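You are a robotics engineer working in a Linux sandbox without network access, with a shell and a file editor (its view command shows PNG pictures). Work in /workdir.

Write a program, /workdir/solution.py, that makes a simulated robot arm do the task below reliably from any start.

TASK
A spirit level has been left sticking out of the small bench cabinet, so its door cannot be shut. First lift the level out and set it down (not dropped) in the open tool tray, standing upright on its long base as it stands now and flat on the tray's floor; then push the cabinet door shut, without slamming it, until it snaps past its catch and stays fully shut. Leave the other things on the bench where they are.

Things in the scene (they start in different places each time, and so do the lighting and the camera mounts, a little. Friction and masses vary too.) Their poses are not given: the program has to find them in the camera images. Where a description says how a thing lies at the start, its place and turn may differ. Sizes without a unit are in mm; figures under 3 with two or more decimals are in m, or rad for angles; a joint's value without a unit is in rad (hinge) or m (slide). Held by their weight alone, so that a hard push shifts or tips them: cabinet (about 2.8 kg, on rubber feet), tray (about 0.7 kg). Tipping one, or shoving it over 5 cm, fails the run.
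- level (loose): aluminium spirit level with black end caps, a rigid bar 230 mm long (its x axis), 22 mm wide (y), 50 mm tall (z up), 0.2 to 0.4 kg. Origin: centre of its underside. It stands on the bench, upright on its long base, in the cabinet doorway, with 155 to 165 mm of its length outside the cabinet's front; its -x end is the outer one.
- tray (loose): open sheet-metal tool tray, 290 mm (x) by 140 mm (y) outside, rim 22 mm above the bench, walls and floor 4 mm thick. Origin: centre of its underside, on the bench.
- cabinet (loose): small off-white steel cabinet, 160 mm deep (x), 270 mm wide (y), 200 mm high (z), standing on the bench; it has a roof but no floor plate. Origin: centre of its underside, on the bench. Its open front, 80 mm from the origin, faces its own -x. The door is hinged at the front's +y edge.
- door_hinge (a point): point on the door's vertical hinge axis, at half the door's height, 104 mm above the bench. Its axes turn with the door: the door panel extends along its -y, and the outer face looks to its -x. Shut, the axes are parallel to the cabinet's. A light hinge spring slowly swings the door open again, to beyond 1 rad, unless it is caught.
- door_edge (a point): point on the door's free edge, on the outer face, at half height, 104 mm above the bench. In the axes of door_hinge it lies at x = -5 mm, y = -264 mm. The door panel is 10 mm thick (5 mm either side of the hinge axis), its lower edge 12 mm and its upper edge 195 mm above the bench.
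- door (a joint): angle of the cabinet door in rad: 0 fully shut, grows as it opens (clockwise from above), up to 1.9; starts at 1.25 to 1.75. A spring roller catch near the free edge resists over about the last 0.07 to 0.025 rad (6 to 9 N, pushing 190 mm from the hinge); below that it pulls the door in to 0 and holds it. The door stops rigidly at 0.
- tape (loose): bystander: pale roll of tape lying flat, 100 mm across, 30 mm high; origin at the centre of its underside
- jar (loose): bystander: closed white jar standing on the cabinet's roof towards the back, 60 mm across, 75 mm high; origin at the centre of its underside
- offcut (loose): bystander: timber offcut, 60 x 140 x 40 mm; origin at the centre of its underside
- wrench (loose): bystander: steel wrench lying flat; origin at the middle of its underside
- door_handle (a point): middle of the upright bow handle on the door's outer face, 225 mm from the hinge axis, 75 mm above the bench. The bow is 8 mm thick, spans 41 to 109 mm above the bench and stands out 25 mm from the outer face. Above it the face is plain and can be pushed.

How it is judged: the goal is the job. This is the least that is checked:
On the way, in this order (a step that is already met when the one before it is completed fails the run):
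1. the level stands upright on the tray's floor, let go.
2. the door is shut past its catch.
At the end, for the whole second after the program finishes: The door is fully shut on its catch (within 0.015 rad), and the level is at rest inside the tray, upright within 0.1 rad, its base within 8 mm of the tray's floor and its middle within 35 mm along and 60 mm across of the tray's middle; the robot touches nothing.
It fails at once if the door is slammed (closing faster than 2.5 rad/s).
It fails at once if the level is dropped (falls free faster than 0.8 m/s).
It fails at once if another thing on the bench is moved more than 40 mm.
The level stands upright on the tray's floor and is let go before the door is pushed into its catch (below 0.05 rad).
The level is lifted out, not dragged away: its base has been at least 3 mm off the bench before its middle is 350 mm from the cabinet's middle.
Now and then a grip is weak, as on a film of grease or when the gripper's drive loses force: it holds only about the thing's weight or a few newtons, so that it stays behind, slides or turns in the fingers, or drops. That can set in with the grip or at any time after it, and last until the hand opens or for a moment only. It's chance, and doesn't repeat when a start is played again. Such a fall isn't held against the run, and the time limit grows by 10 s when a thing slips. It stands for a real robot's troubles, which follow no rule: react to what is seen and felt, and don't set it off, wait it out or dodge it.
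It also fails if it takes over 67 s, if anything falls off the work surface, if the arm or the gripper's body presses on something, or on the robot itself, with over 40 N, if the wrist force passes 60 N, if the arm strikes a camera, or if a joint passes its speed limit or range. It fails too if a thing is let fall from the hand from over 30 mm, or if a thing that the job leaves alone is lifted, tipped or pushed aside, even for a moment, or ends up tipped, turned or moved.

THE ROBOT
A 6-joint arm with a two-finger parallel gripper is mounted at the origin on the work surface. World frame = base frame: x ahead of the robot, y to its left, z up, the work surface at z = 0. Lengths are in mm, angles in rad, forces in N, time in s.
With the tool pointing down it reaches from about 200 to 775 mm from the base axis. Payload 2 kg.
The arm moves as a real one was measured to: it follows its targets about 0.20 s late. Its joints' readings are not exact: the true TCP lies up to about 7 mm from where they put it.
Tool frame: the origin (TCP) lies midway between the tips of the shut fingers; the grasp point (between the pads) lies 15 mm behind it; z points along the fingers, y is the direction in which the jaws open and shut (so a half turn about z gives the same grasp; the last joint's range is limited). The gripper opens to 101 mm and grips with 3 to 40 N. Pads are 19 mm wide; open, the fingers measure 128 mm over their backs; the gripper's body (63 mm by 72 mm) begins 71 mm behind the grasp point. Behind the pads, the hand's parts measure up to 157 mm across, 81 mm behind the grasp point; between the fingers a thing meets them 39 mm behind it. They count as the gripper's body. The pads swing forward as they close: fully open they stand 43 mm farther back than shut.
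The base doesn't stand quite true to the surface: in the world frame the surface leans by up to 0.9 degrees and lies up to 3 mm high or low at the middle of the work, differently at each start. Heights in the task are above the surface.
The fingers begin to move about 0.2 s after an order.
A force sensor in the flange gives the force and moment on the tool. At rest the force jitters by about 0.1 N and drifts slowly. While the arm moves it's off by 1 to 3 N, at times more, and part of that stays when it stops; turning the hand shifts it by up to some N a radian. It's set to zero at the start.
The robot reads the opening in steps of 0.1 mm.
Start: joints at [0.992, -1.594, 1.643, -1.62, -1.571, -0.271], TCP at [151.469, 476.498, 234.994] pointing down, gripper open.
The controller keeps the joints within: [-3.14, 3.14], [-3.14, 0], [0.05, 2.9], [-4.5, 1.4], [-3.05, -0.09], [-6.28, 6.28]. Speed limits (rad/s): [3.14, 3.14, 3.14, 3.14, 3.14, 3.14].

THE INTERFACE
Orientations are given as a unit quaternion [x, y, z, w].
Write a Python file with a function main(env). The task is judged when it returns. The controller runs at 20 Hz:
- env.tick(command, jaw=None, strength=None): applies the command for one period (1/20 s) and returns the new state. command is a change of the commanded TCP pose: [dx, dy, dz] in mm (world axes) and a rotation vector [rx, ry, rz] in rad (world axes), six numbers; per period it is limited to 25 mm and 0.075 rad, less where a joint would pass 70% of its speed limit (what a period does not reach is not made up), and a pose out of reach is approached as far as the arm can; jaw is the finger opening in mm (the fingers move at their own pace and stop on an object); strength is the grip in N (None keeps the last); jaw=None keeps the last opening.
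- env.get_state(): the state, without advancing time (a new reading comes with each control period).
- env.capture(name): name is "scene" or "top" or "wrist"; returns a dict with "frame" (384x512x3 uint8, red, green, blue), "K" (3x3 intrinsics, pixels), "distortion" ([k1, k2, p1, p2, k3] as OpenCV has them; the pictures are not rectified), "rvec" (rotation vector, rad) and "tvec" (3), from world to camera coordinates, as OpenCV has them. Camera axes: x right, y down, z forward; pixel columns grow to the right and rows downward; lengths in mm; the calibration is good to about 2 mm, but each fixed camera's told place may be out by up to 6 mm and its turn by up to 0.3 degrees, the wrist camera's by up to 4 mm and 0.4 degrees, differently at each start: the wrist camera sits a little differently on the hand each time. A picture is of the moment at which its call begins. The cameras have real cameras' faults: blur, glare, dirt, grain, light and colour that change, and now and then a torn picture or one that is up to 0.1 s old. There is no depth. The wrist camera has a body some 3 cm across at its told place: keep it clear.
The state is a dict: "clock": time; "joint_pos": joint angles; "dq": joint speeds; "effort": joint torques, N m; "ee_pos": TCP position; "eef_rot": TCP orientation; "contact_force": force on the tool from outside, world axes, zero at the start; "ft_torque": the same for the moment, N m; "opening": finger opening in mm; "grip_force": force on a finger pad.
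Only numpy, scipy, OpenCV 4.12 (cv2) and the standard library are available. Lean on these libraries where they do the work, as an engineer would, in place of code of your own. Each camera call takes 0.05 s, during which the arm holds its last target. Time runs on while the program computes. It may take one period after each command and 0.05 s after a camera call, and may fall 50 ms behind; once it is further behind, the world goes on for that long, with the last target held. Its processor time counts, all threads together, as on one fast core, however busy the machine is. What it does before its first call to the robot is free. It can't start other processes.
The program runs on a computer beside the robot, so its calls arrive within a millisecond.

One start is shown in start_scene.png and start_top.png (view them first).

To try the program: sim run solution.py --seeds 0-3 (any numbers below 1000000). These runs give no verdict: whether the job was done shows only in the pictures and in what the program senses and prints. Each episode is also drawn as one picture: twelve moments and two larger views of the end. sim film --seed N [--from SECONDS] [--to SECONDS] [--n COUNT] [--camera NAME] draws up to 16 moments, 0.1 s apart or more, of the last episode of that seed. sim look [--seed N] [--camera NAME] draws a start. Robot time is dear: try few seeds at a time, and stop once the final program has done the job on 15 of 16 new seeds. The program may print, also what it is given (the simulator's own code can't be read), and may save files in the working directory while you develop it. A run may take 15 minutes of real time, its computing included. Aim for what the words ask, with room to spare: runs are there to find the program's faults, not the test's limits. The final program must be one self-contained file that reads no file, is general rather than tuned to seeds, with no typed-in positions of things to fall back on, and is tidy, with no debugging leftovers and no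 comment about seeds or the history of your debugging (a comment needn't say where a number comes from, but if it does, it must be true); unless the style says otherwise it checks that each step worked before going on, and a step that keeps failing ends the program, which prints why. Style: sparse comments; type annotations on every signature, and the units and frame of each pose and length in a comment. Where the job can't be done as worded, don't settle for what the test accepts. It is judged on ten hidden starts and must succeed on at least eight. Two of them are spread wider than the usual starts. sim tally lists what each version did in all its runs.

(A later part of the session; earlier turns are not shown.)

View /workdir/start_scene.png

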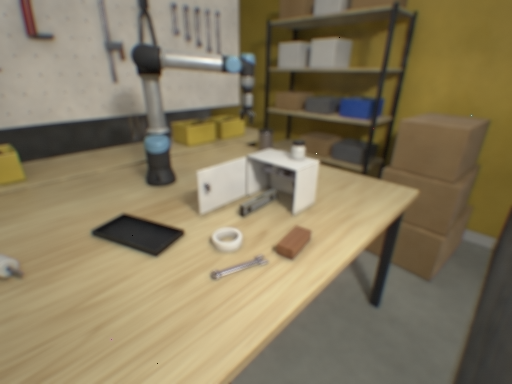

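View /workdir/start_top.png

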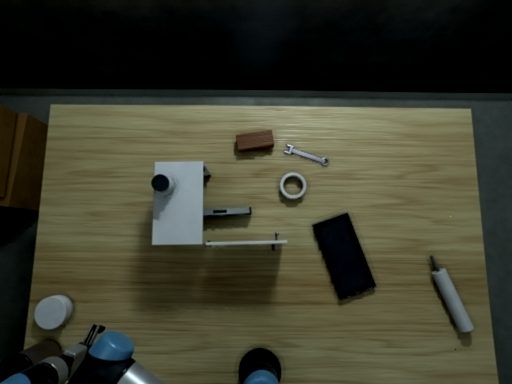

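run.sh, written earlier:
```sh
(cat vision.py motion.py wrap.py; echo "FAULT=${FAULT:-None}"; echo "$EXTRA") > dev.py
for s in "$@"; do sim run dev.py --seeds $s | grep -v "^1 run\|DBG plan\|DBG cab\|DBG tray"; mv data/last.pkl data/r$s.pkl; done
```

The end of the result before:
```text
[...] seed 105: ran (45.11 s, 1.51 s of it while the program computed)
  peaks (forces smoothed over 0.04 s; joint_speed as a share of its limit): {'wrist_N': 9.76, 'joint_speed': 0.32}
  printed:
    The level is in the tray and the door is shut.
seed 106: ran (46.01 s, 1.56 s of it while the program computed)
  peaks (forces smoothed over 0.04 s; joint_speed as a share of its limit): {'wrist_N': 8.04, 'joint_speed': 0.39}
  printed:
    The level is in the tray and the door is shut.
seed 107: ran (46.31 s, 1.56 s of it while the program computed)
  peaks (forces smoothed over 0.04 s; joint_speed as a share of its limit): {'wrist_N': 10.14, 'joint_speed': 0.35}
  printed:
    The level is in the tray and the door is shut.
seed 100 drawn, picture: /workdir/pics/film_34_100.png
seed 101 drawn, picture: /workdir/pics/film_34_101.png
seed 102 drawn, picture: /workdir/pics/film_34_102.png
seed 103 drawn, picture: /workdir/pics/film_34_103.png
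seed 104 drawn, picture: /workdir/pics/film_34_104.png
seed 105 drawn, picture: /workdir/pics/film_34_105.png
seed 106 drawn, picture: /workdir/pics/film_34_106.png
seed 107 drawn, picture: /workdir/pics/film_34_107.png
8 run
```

```bash
cd /workdir; cat > chk.py <<'E'
import subprocess,sys,cv2,numpy as np,glob
T=[]
for s in sys.argv[1:]:
    p=subprocess.run(f'sim film --seed {s} --n 2 --camera top',shell=True,capture_output=True,text=True).stdout.split()[-1]
    im=cv2.imread(p);h,w=im.shape[:2];k=h*4//3;a,b=[cv2.resize(x,(600,450)) for x in (im[:,:k],im[:,k:2*k])]
    g=lambda x:cv2.cvtColor(x,cv2.COLOR_BGR2GRAY)
    o=cv2.resize(np.dstack([g(b),g(b),g(a)])[90:360,110:500],(560,388))
    f=cv2.imread(sorted(glob.glob(f'pics/film_*_{s}.png'))[-1]);T.append(np.hstack([o,cv2.resize(f[675:,40:560],(448,388))]))
print(h,w);cv2.imwrite('m.png',np.vstack([np.hstack(T[i:i+2]) for i in range(0,len(T),2)]))
E
python3 chk.py $(seq 100 107); sim film --seed 104 --from 15 --to 30 --n 16 --camera wrist; cp $(ls -t pics/* | head -1) m1.png
```

View /workdir/m.png

View /workdir/m1.png

```text
450 1200
picture: /workdir/pics/part_9_104.png
```

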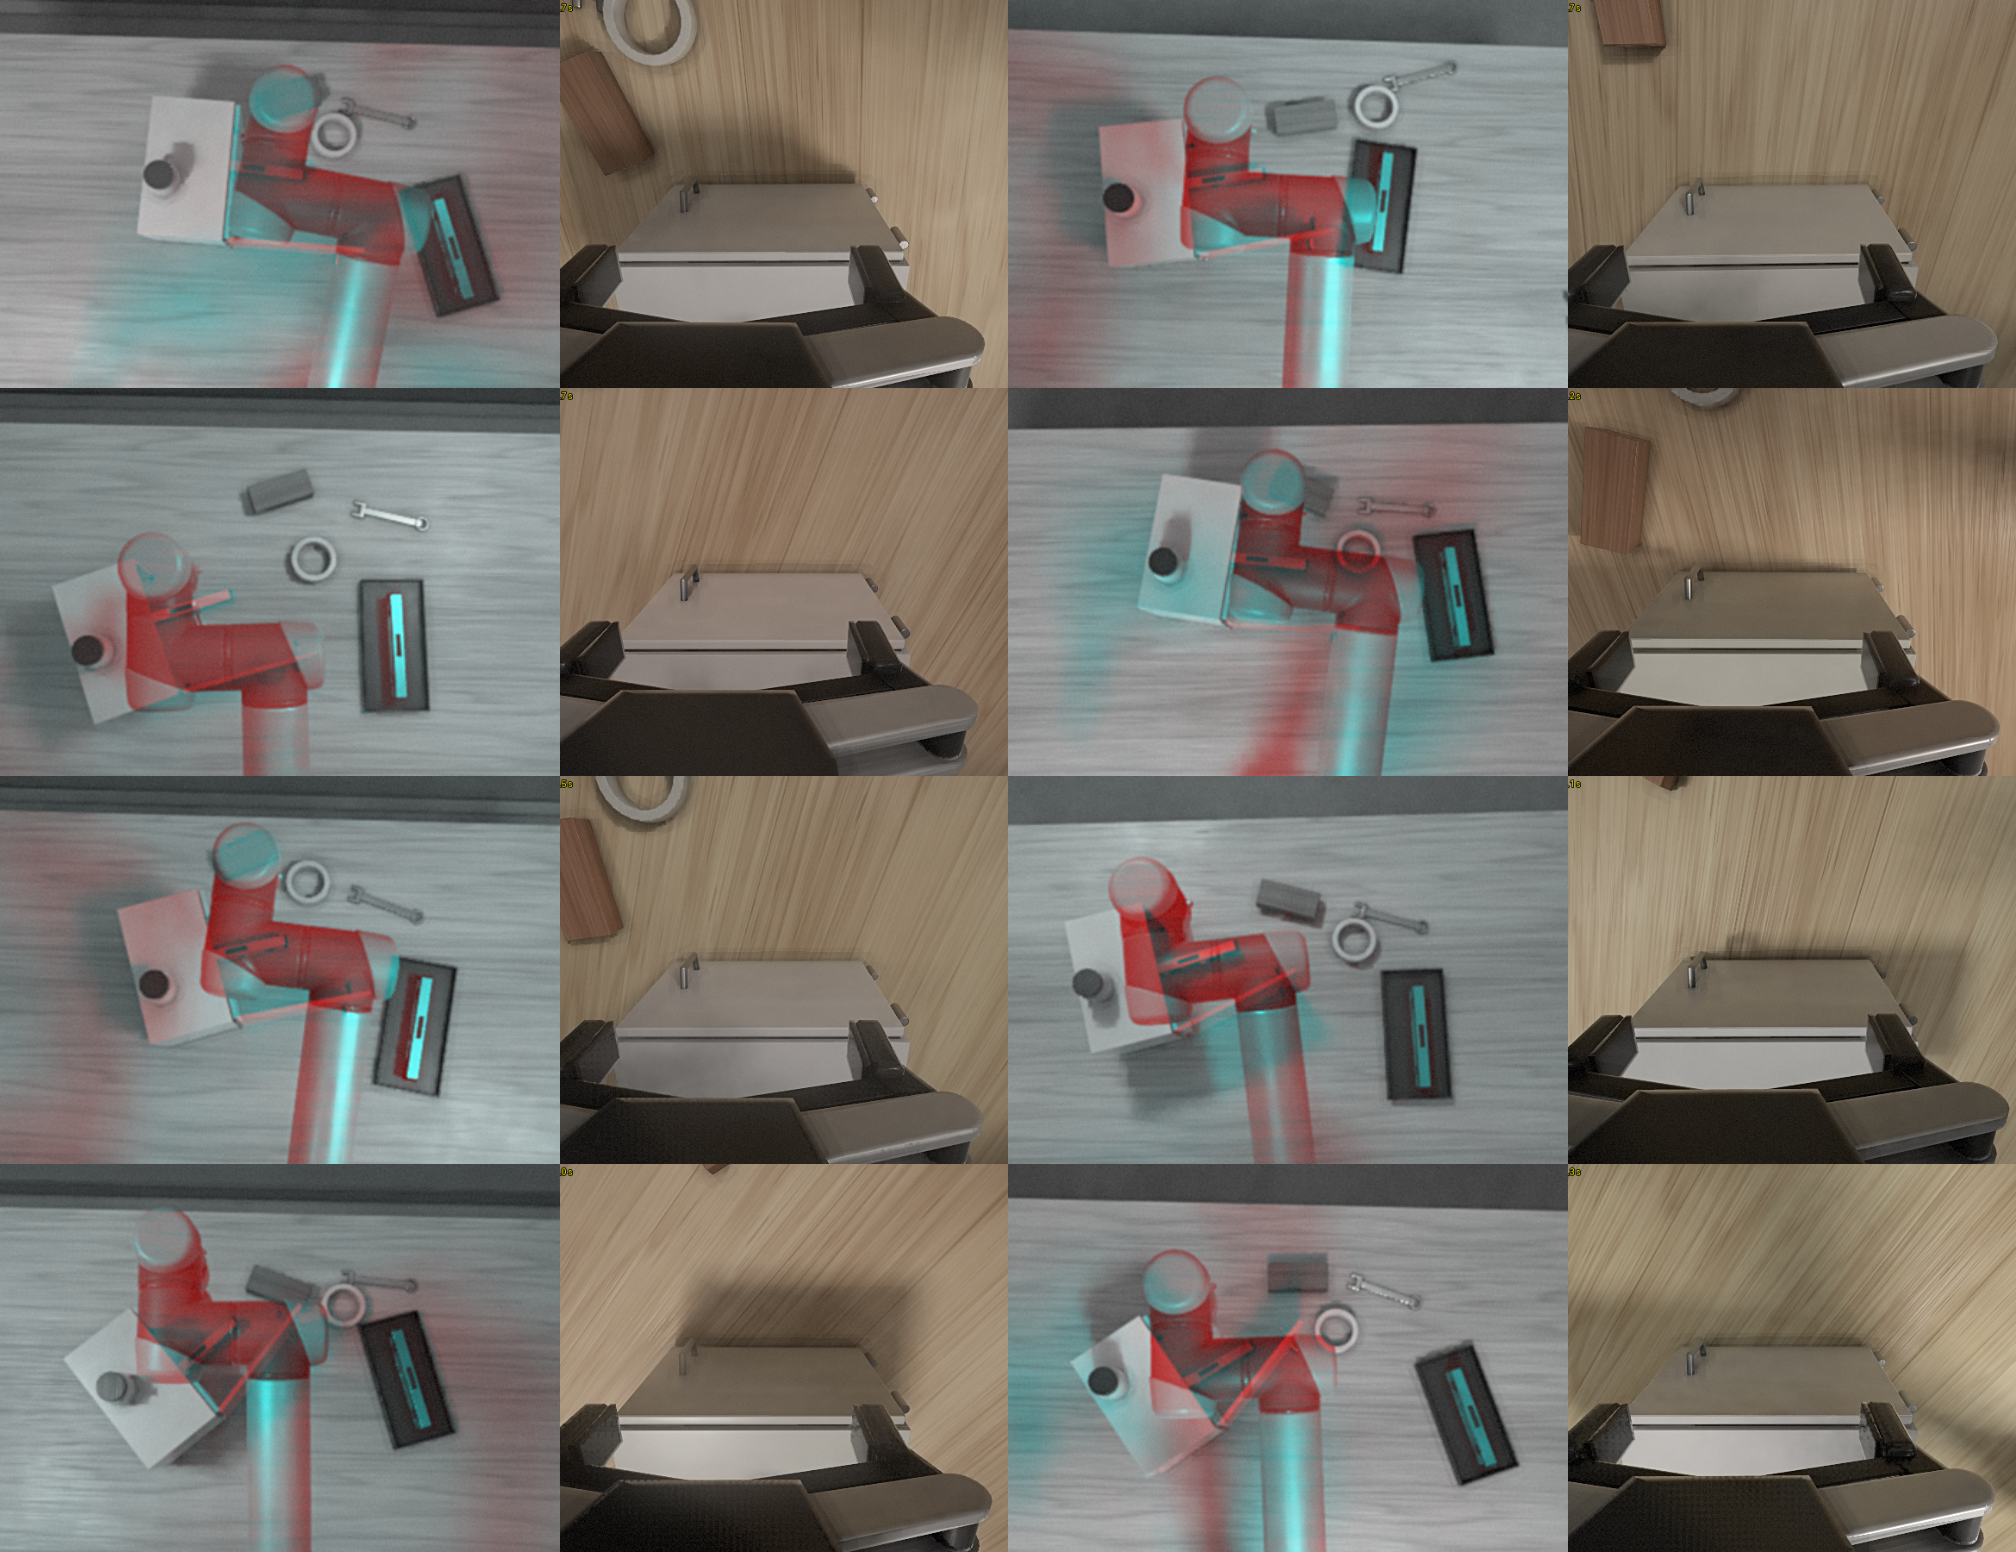

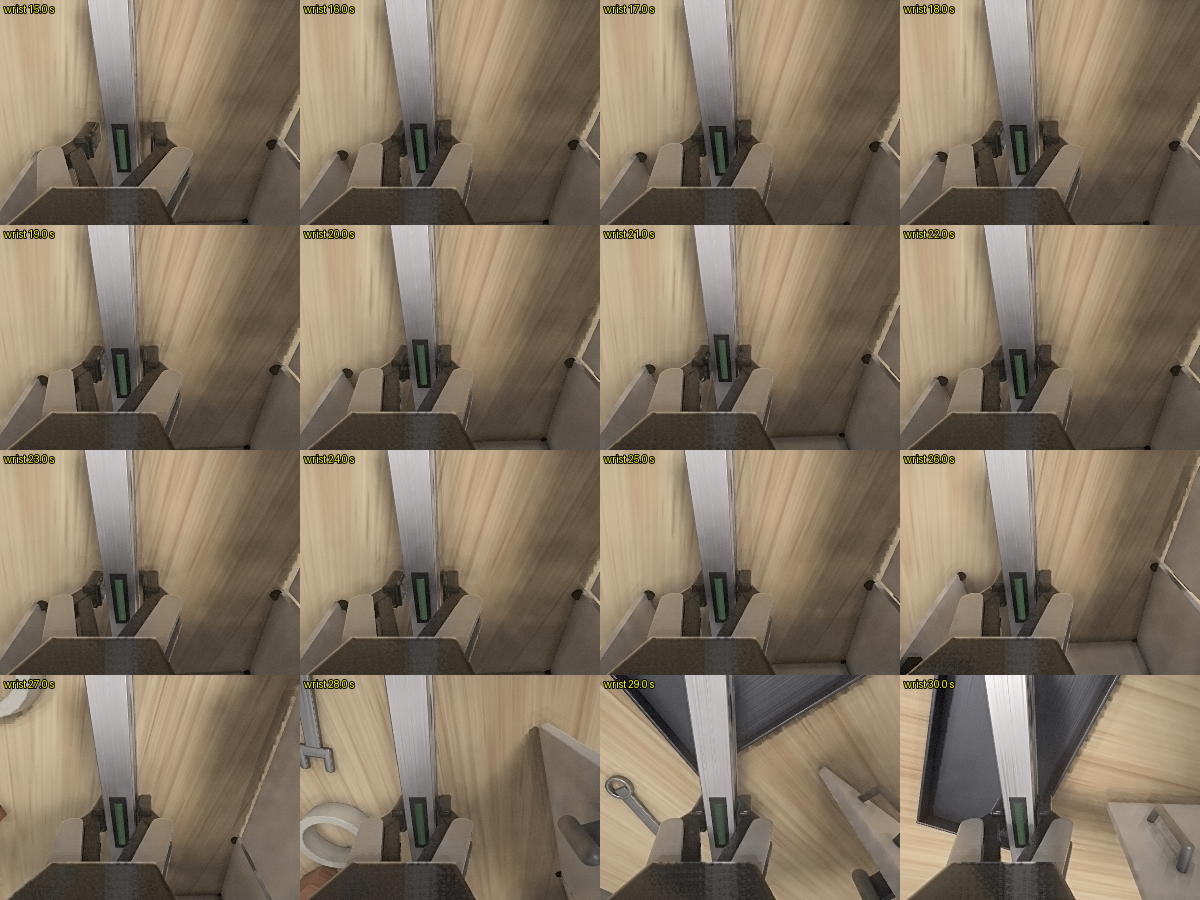

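```bash
cd /workdir; sim run solution.py --seeds 108-115 | grep -v drawn; python3 chk.py $(seq 108 115)
```

View /workdir/m.png

```text
seed 108: ran (45.28 s, 1.63 s of it while the program computed)
  peaks (forces smoothed over 0.04 s; joint_speed as a share of its limit): {'wrist_N': 10.89, 'joint_speed': 0.3}
  printed:
    The level is in the tray and the door is shut.
seed 109: ran (45.14 s, 1.64 s of it while the program computed)
  peaks (forces smoothed over 0.04 s; joint_speed as a share of its limit): {'wrist_N': 7.21, 'joint_speed': 0.36}
  printed:
    The level is in the tray and the door is shut.
seed 110: ran (43.9 s, 1.55 s of it while the program computed)
  peaks (forces smoothed over 0.04 s; joint_speed as a share of its limit): {'wrist_N': 12.7, 'joint_speed': 0.29}
  printed:
    The level is in the tray and the door is shut.
seed 111: ran (43.93 s, 1.58 s of it while the program computed)
  peaks (forces smoothed over 0.04 s; joint_speed as a share of its limit): {'wrist_N': 10.56, 'joint_speed': 0.32}
  printed:
    The level is in the tray and the door is shut.
seed 112: ran (44.73 s, 1.38 s of it while the program computed)
  peaks (forces smoothed over 0.04 s; joint_speed as a share of its limit): {'wrist_N': 7.99, 'joint_speed': 0.29}
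  printed:
    The level is in the tray and the door is shut.
seed 113: ran (45.73 s, 1.63 s of it while the program computed)
  peaks (forces smoothed over 0.04 s; joint_speed as a share of its limit): {'wrist_N': 6.73, 'joint_speed': 0.32}
  printed:
    The level is in the tray and the door is shut.
seed 114: ran (44.71 s, 1.56 s of it while the program computed)
  peaks (forces smoothed over 0.04 s; joint_speed as a share of its limit): {'wrist_N': 9.99, 'joint_speed': 0.31}
  printed:
    The level is in the tray and the door is shut.
seed 115: ran (45.83 s, 1.43 s of it while the program computed)
  peaks (forces smoothed over 0.04 s; joint_speed as a share of its limit): {'wrist_N': 9.25, 'joint_speed': 0.31}
  printed:
    The level is in the tray and the door is shut.
8 run
450 1200
```

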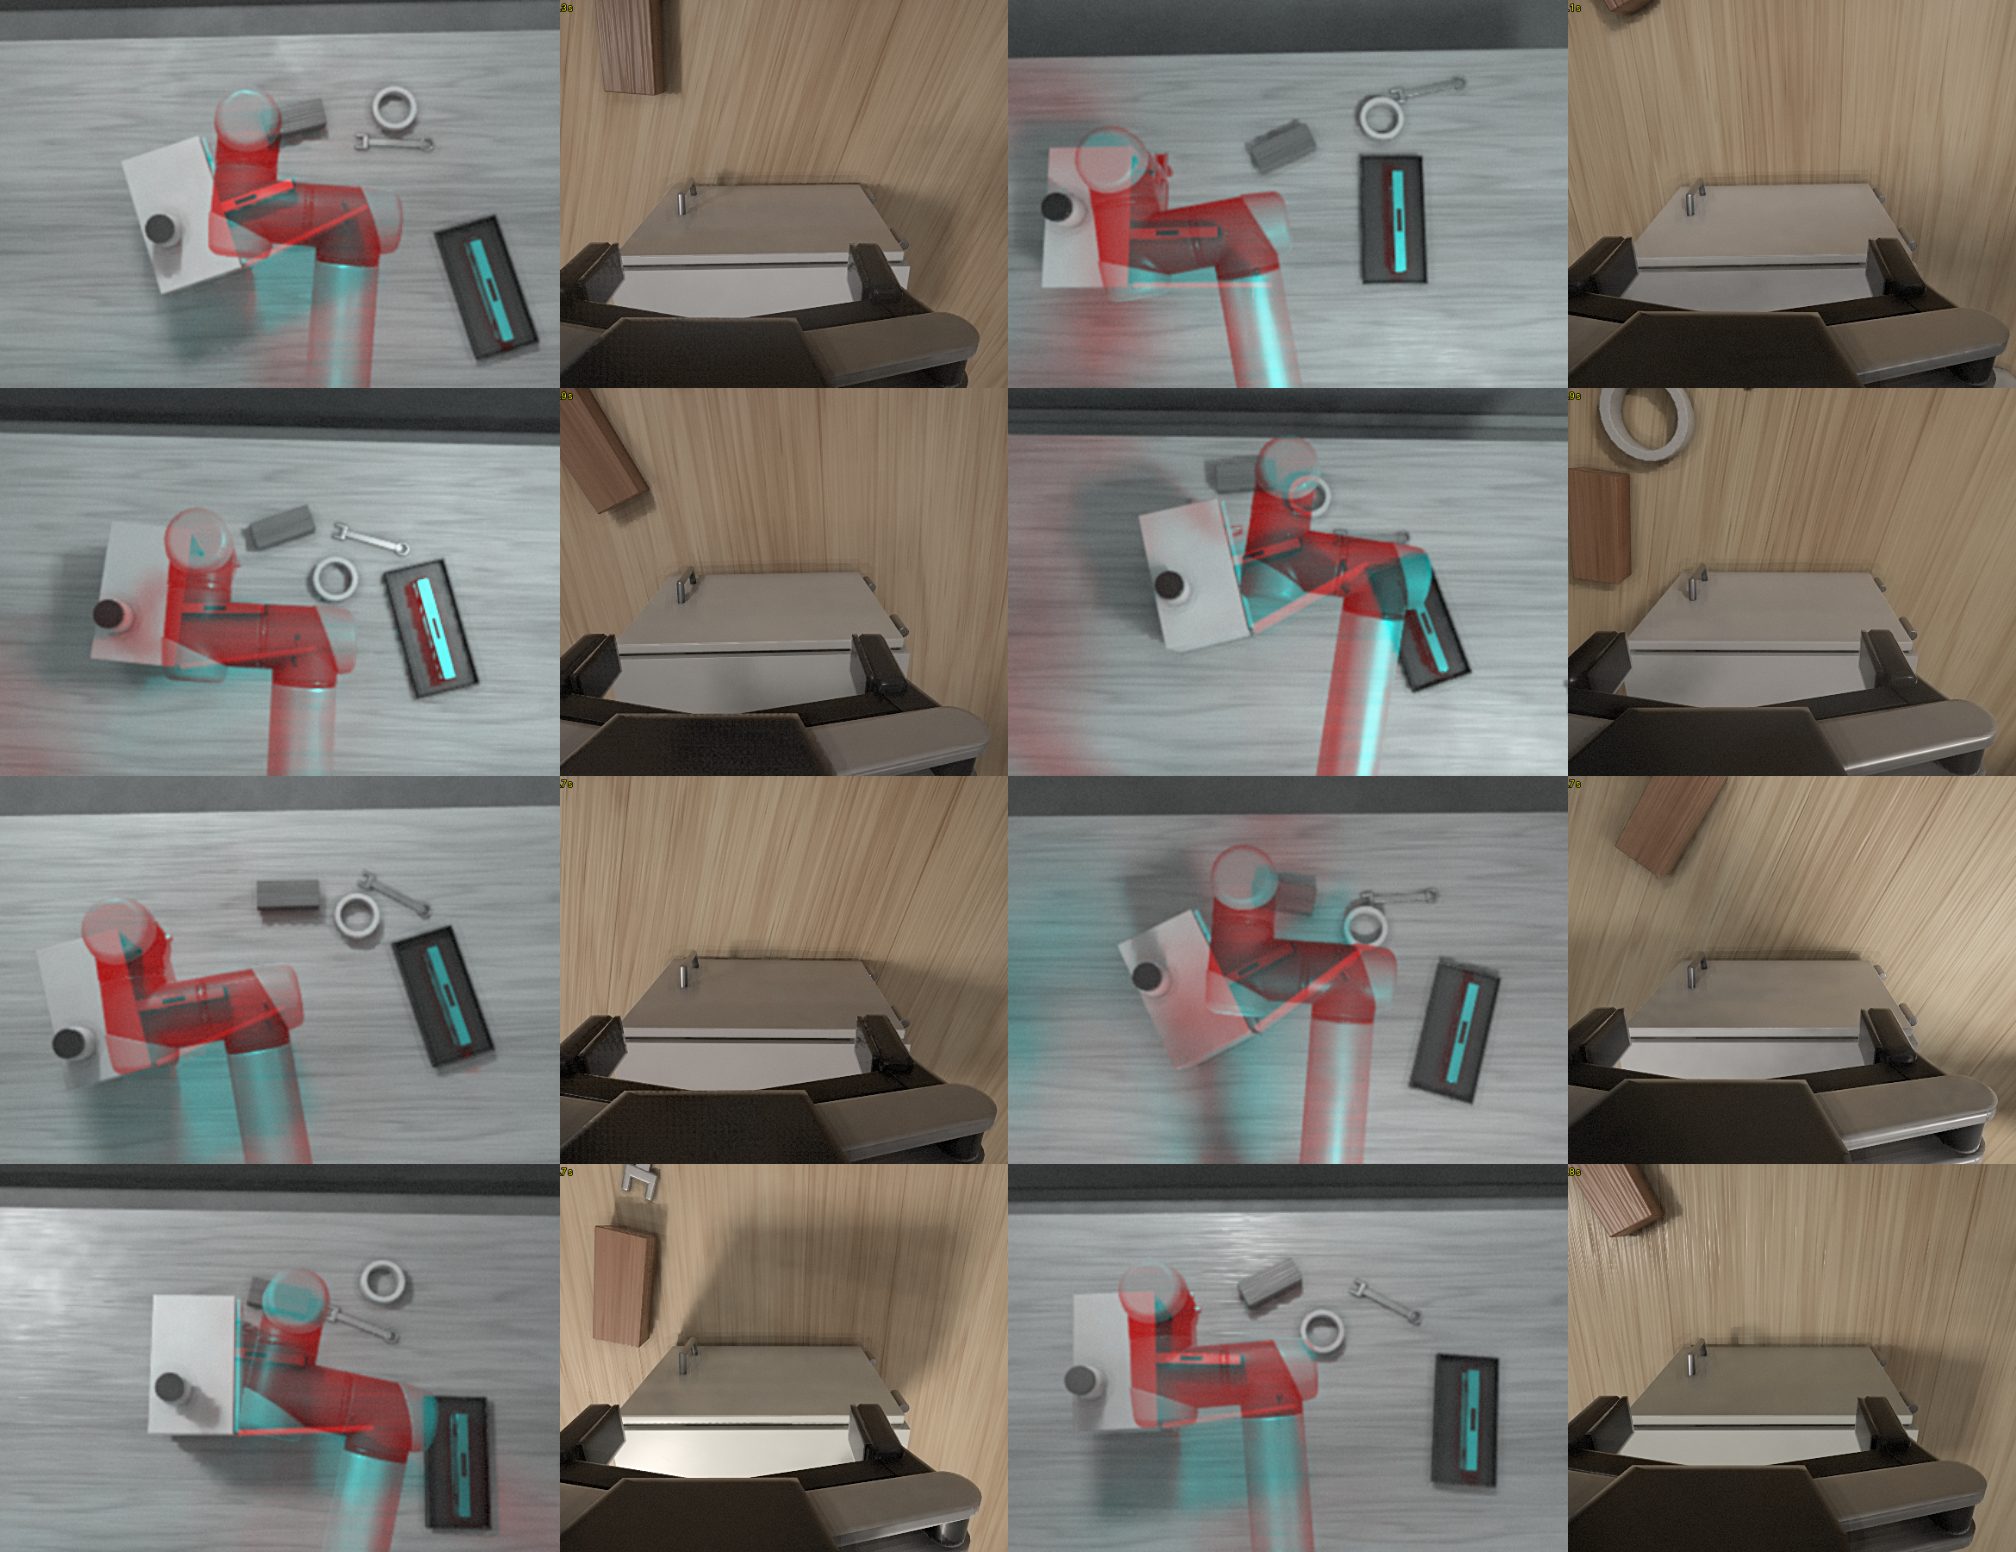

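```bash
cd /workdir; grep -n -i "dbg\|seed\|TRACK\b.*append\|open(\|pickle\|lambda" solution.py; awk 'length>120' solution.py; python3 - <<'E'
import ast
for n in ast.walk(ast.parse(open('solution.py').read())):
    if isinstance(n,ast.FunctionDef) and (n.returns is None or any(a.annotation is None and a.arg!='self' for a in n.args.args)): print('unannotated',n.name)
E
wc -l solution.py; mkdir -p dev; mv probe.py t0.py t1.py tv.py tt.py ov.py cal.py com.py chk.py lg.py show*.py wrap.py dev.py vision.py motion.py run.sh m*.png data dev/; sim tally
```

```text
533:    return max(plans, key=lambda plan: plan[0])[1]
770 solution.py
versions 1-2: 9 runs
version 3, dev.py: 1 runs, on seeds 0; peak wrist force 1 N, highest fall 0 mm, largest shift of a thing to be left alone 0 mm
version 4, dev.py: 1 runs, on seeds 0; peak wrist force 13 N, highest fall 0 mm, largest shift of a thing to be left alone 0 mm
version 5, dev.py: 2 runs, on seeds 13,18; peak wrist force 13 N, highest fall 0 mm, largest shift of a thing to be left alone 0 mm
version 6, dev.py: 6 runs, on seeds 4,8-9,16,21,30; peak wrist force 12 N, highest fall 0 mm, largest shift of a thing to be left alone 0 mm
version 7, dev.py: 1 runs, on seeds 1; peak wrist force 15 N, highest fall 0 mm, largest shift of a thing to be left alone 0 mm
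version 8, dev.py: 1 runs, on seeds 2; peak wrist force 17 N, highest fall 12 mm, largest shift of a thing to be left alone 0 mm
version 9, dev.py: 1 runs, on seeds 3; peak wrist force 6 N, highest fall 20 mm, largest shift of a thing to be left alone 21 mm
version 10, dev.py: 1 runs, on seeds 5; peak wrist force 5 N, highest fall 34 mm, largest shift of a thing to be left alone 0 mm
version 11, dev.py: 1 runs, on seeds 2; peak wrist force 13 N, highest fall 0 mm, largest shift of a thing to be left alone 0 mm
version 12, dev.py: 1 runs, on seeds 7; peak wrist force 7 N, highest fall 14 mm, largest shift of a thing to be left alone 0 mm
version 13, dev.py: 1 runs, on seeds 11; peak wrist force 11 N, highest fall 0 mm, largest shift of a thing to be left alone 0 mm
version 14, solution.py as it stands: 16 runs, on seeds 100-115; peak wrist force 14 N, highest fall 1 mm, largest shift of a thing to be left alone 0 mm
```

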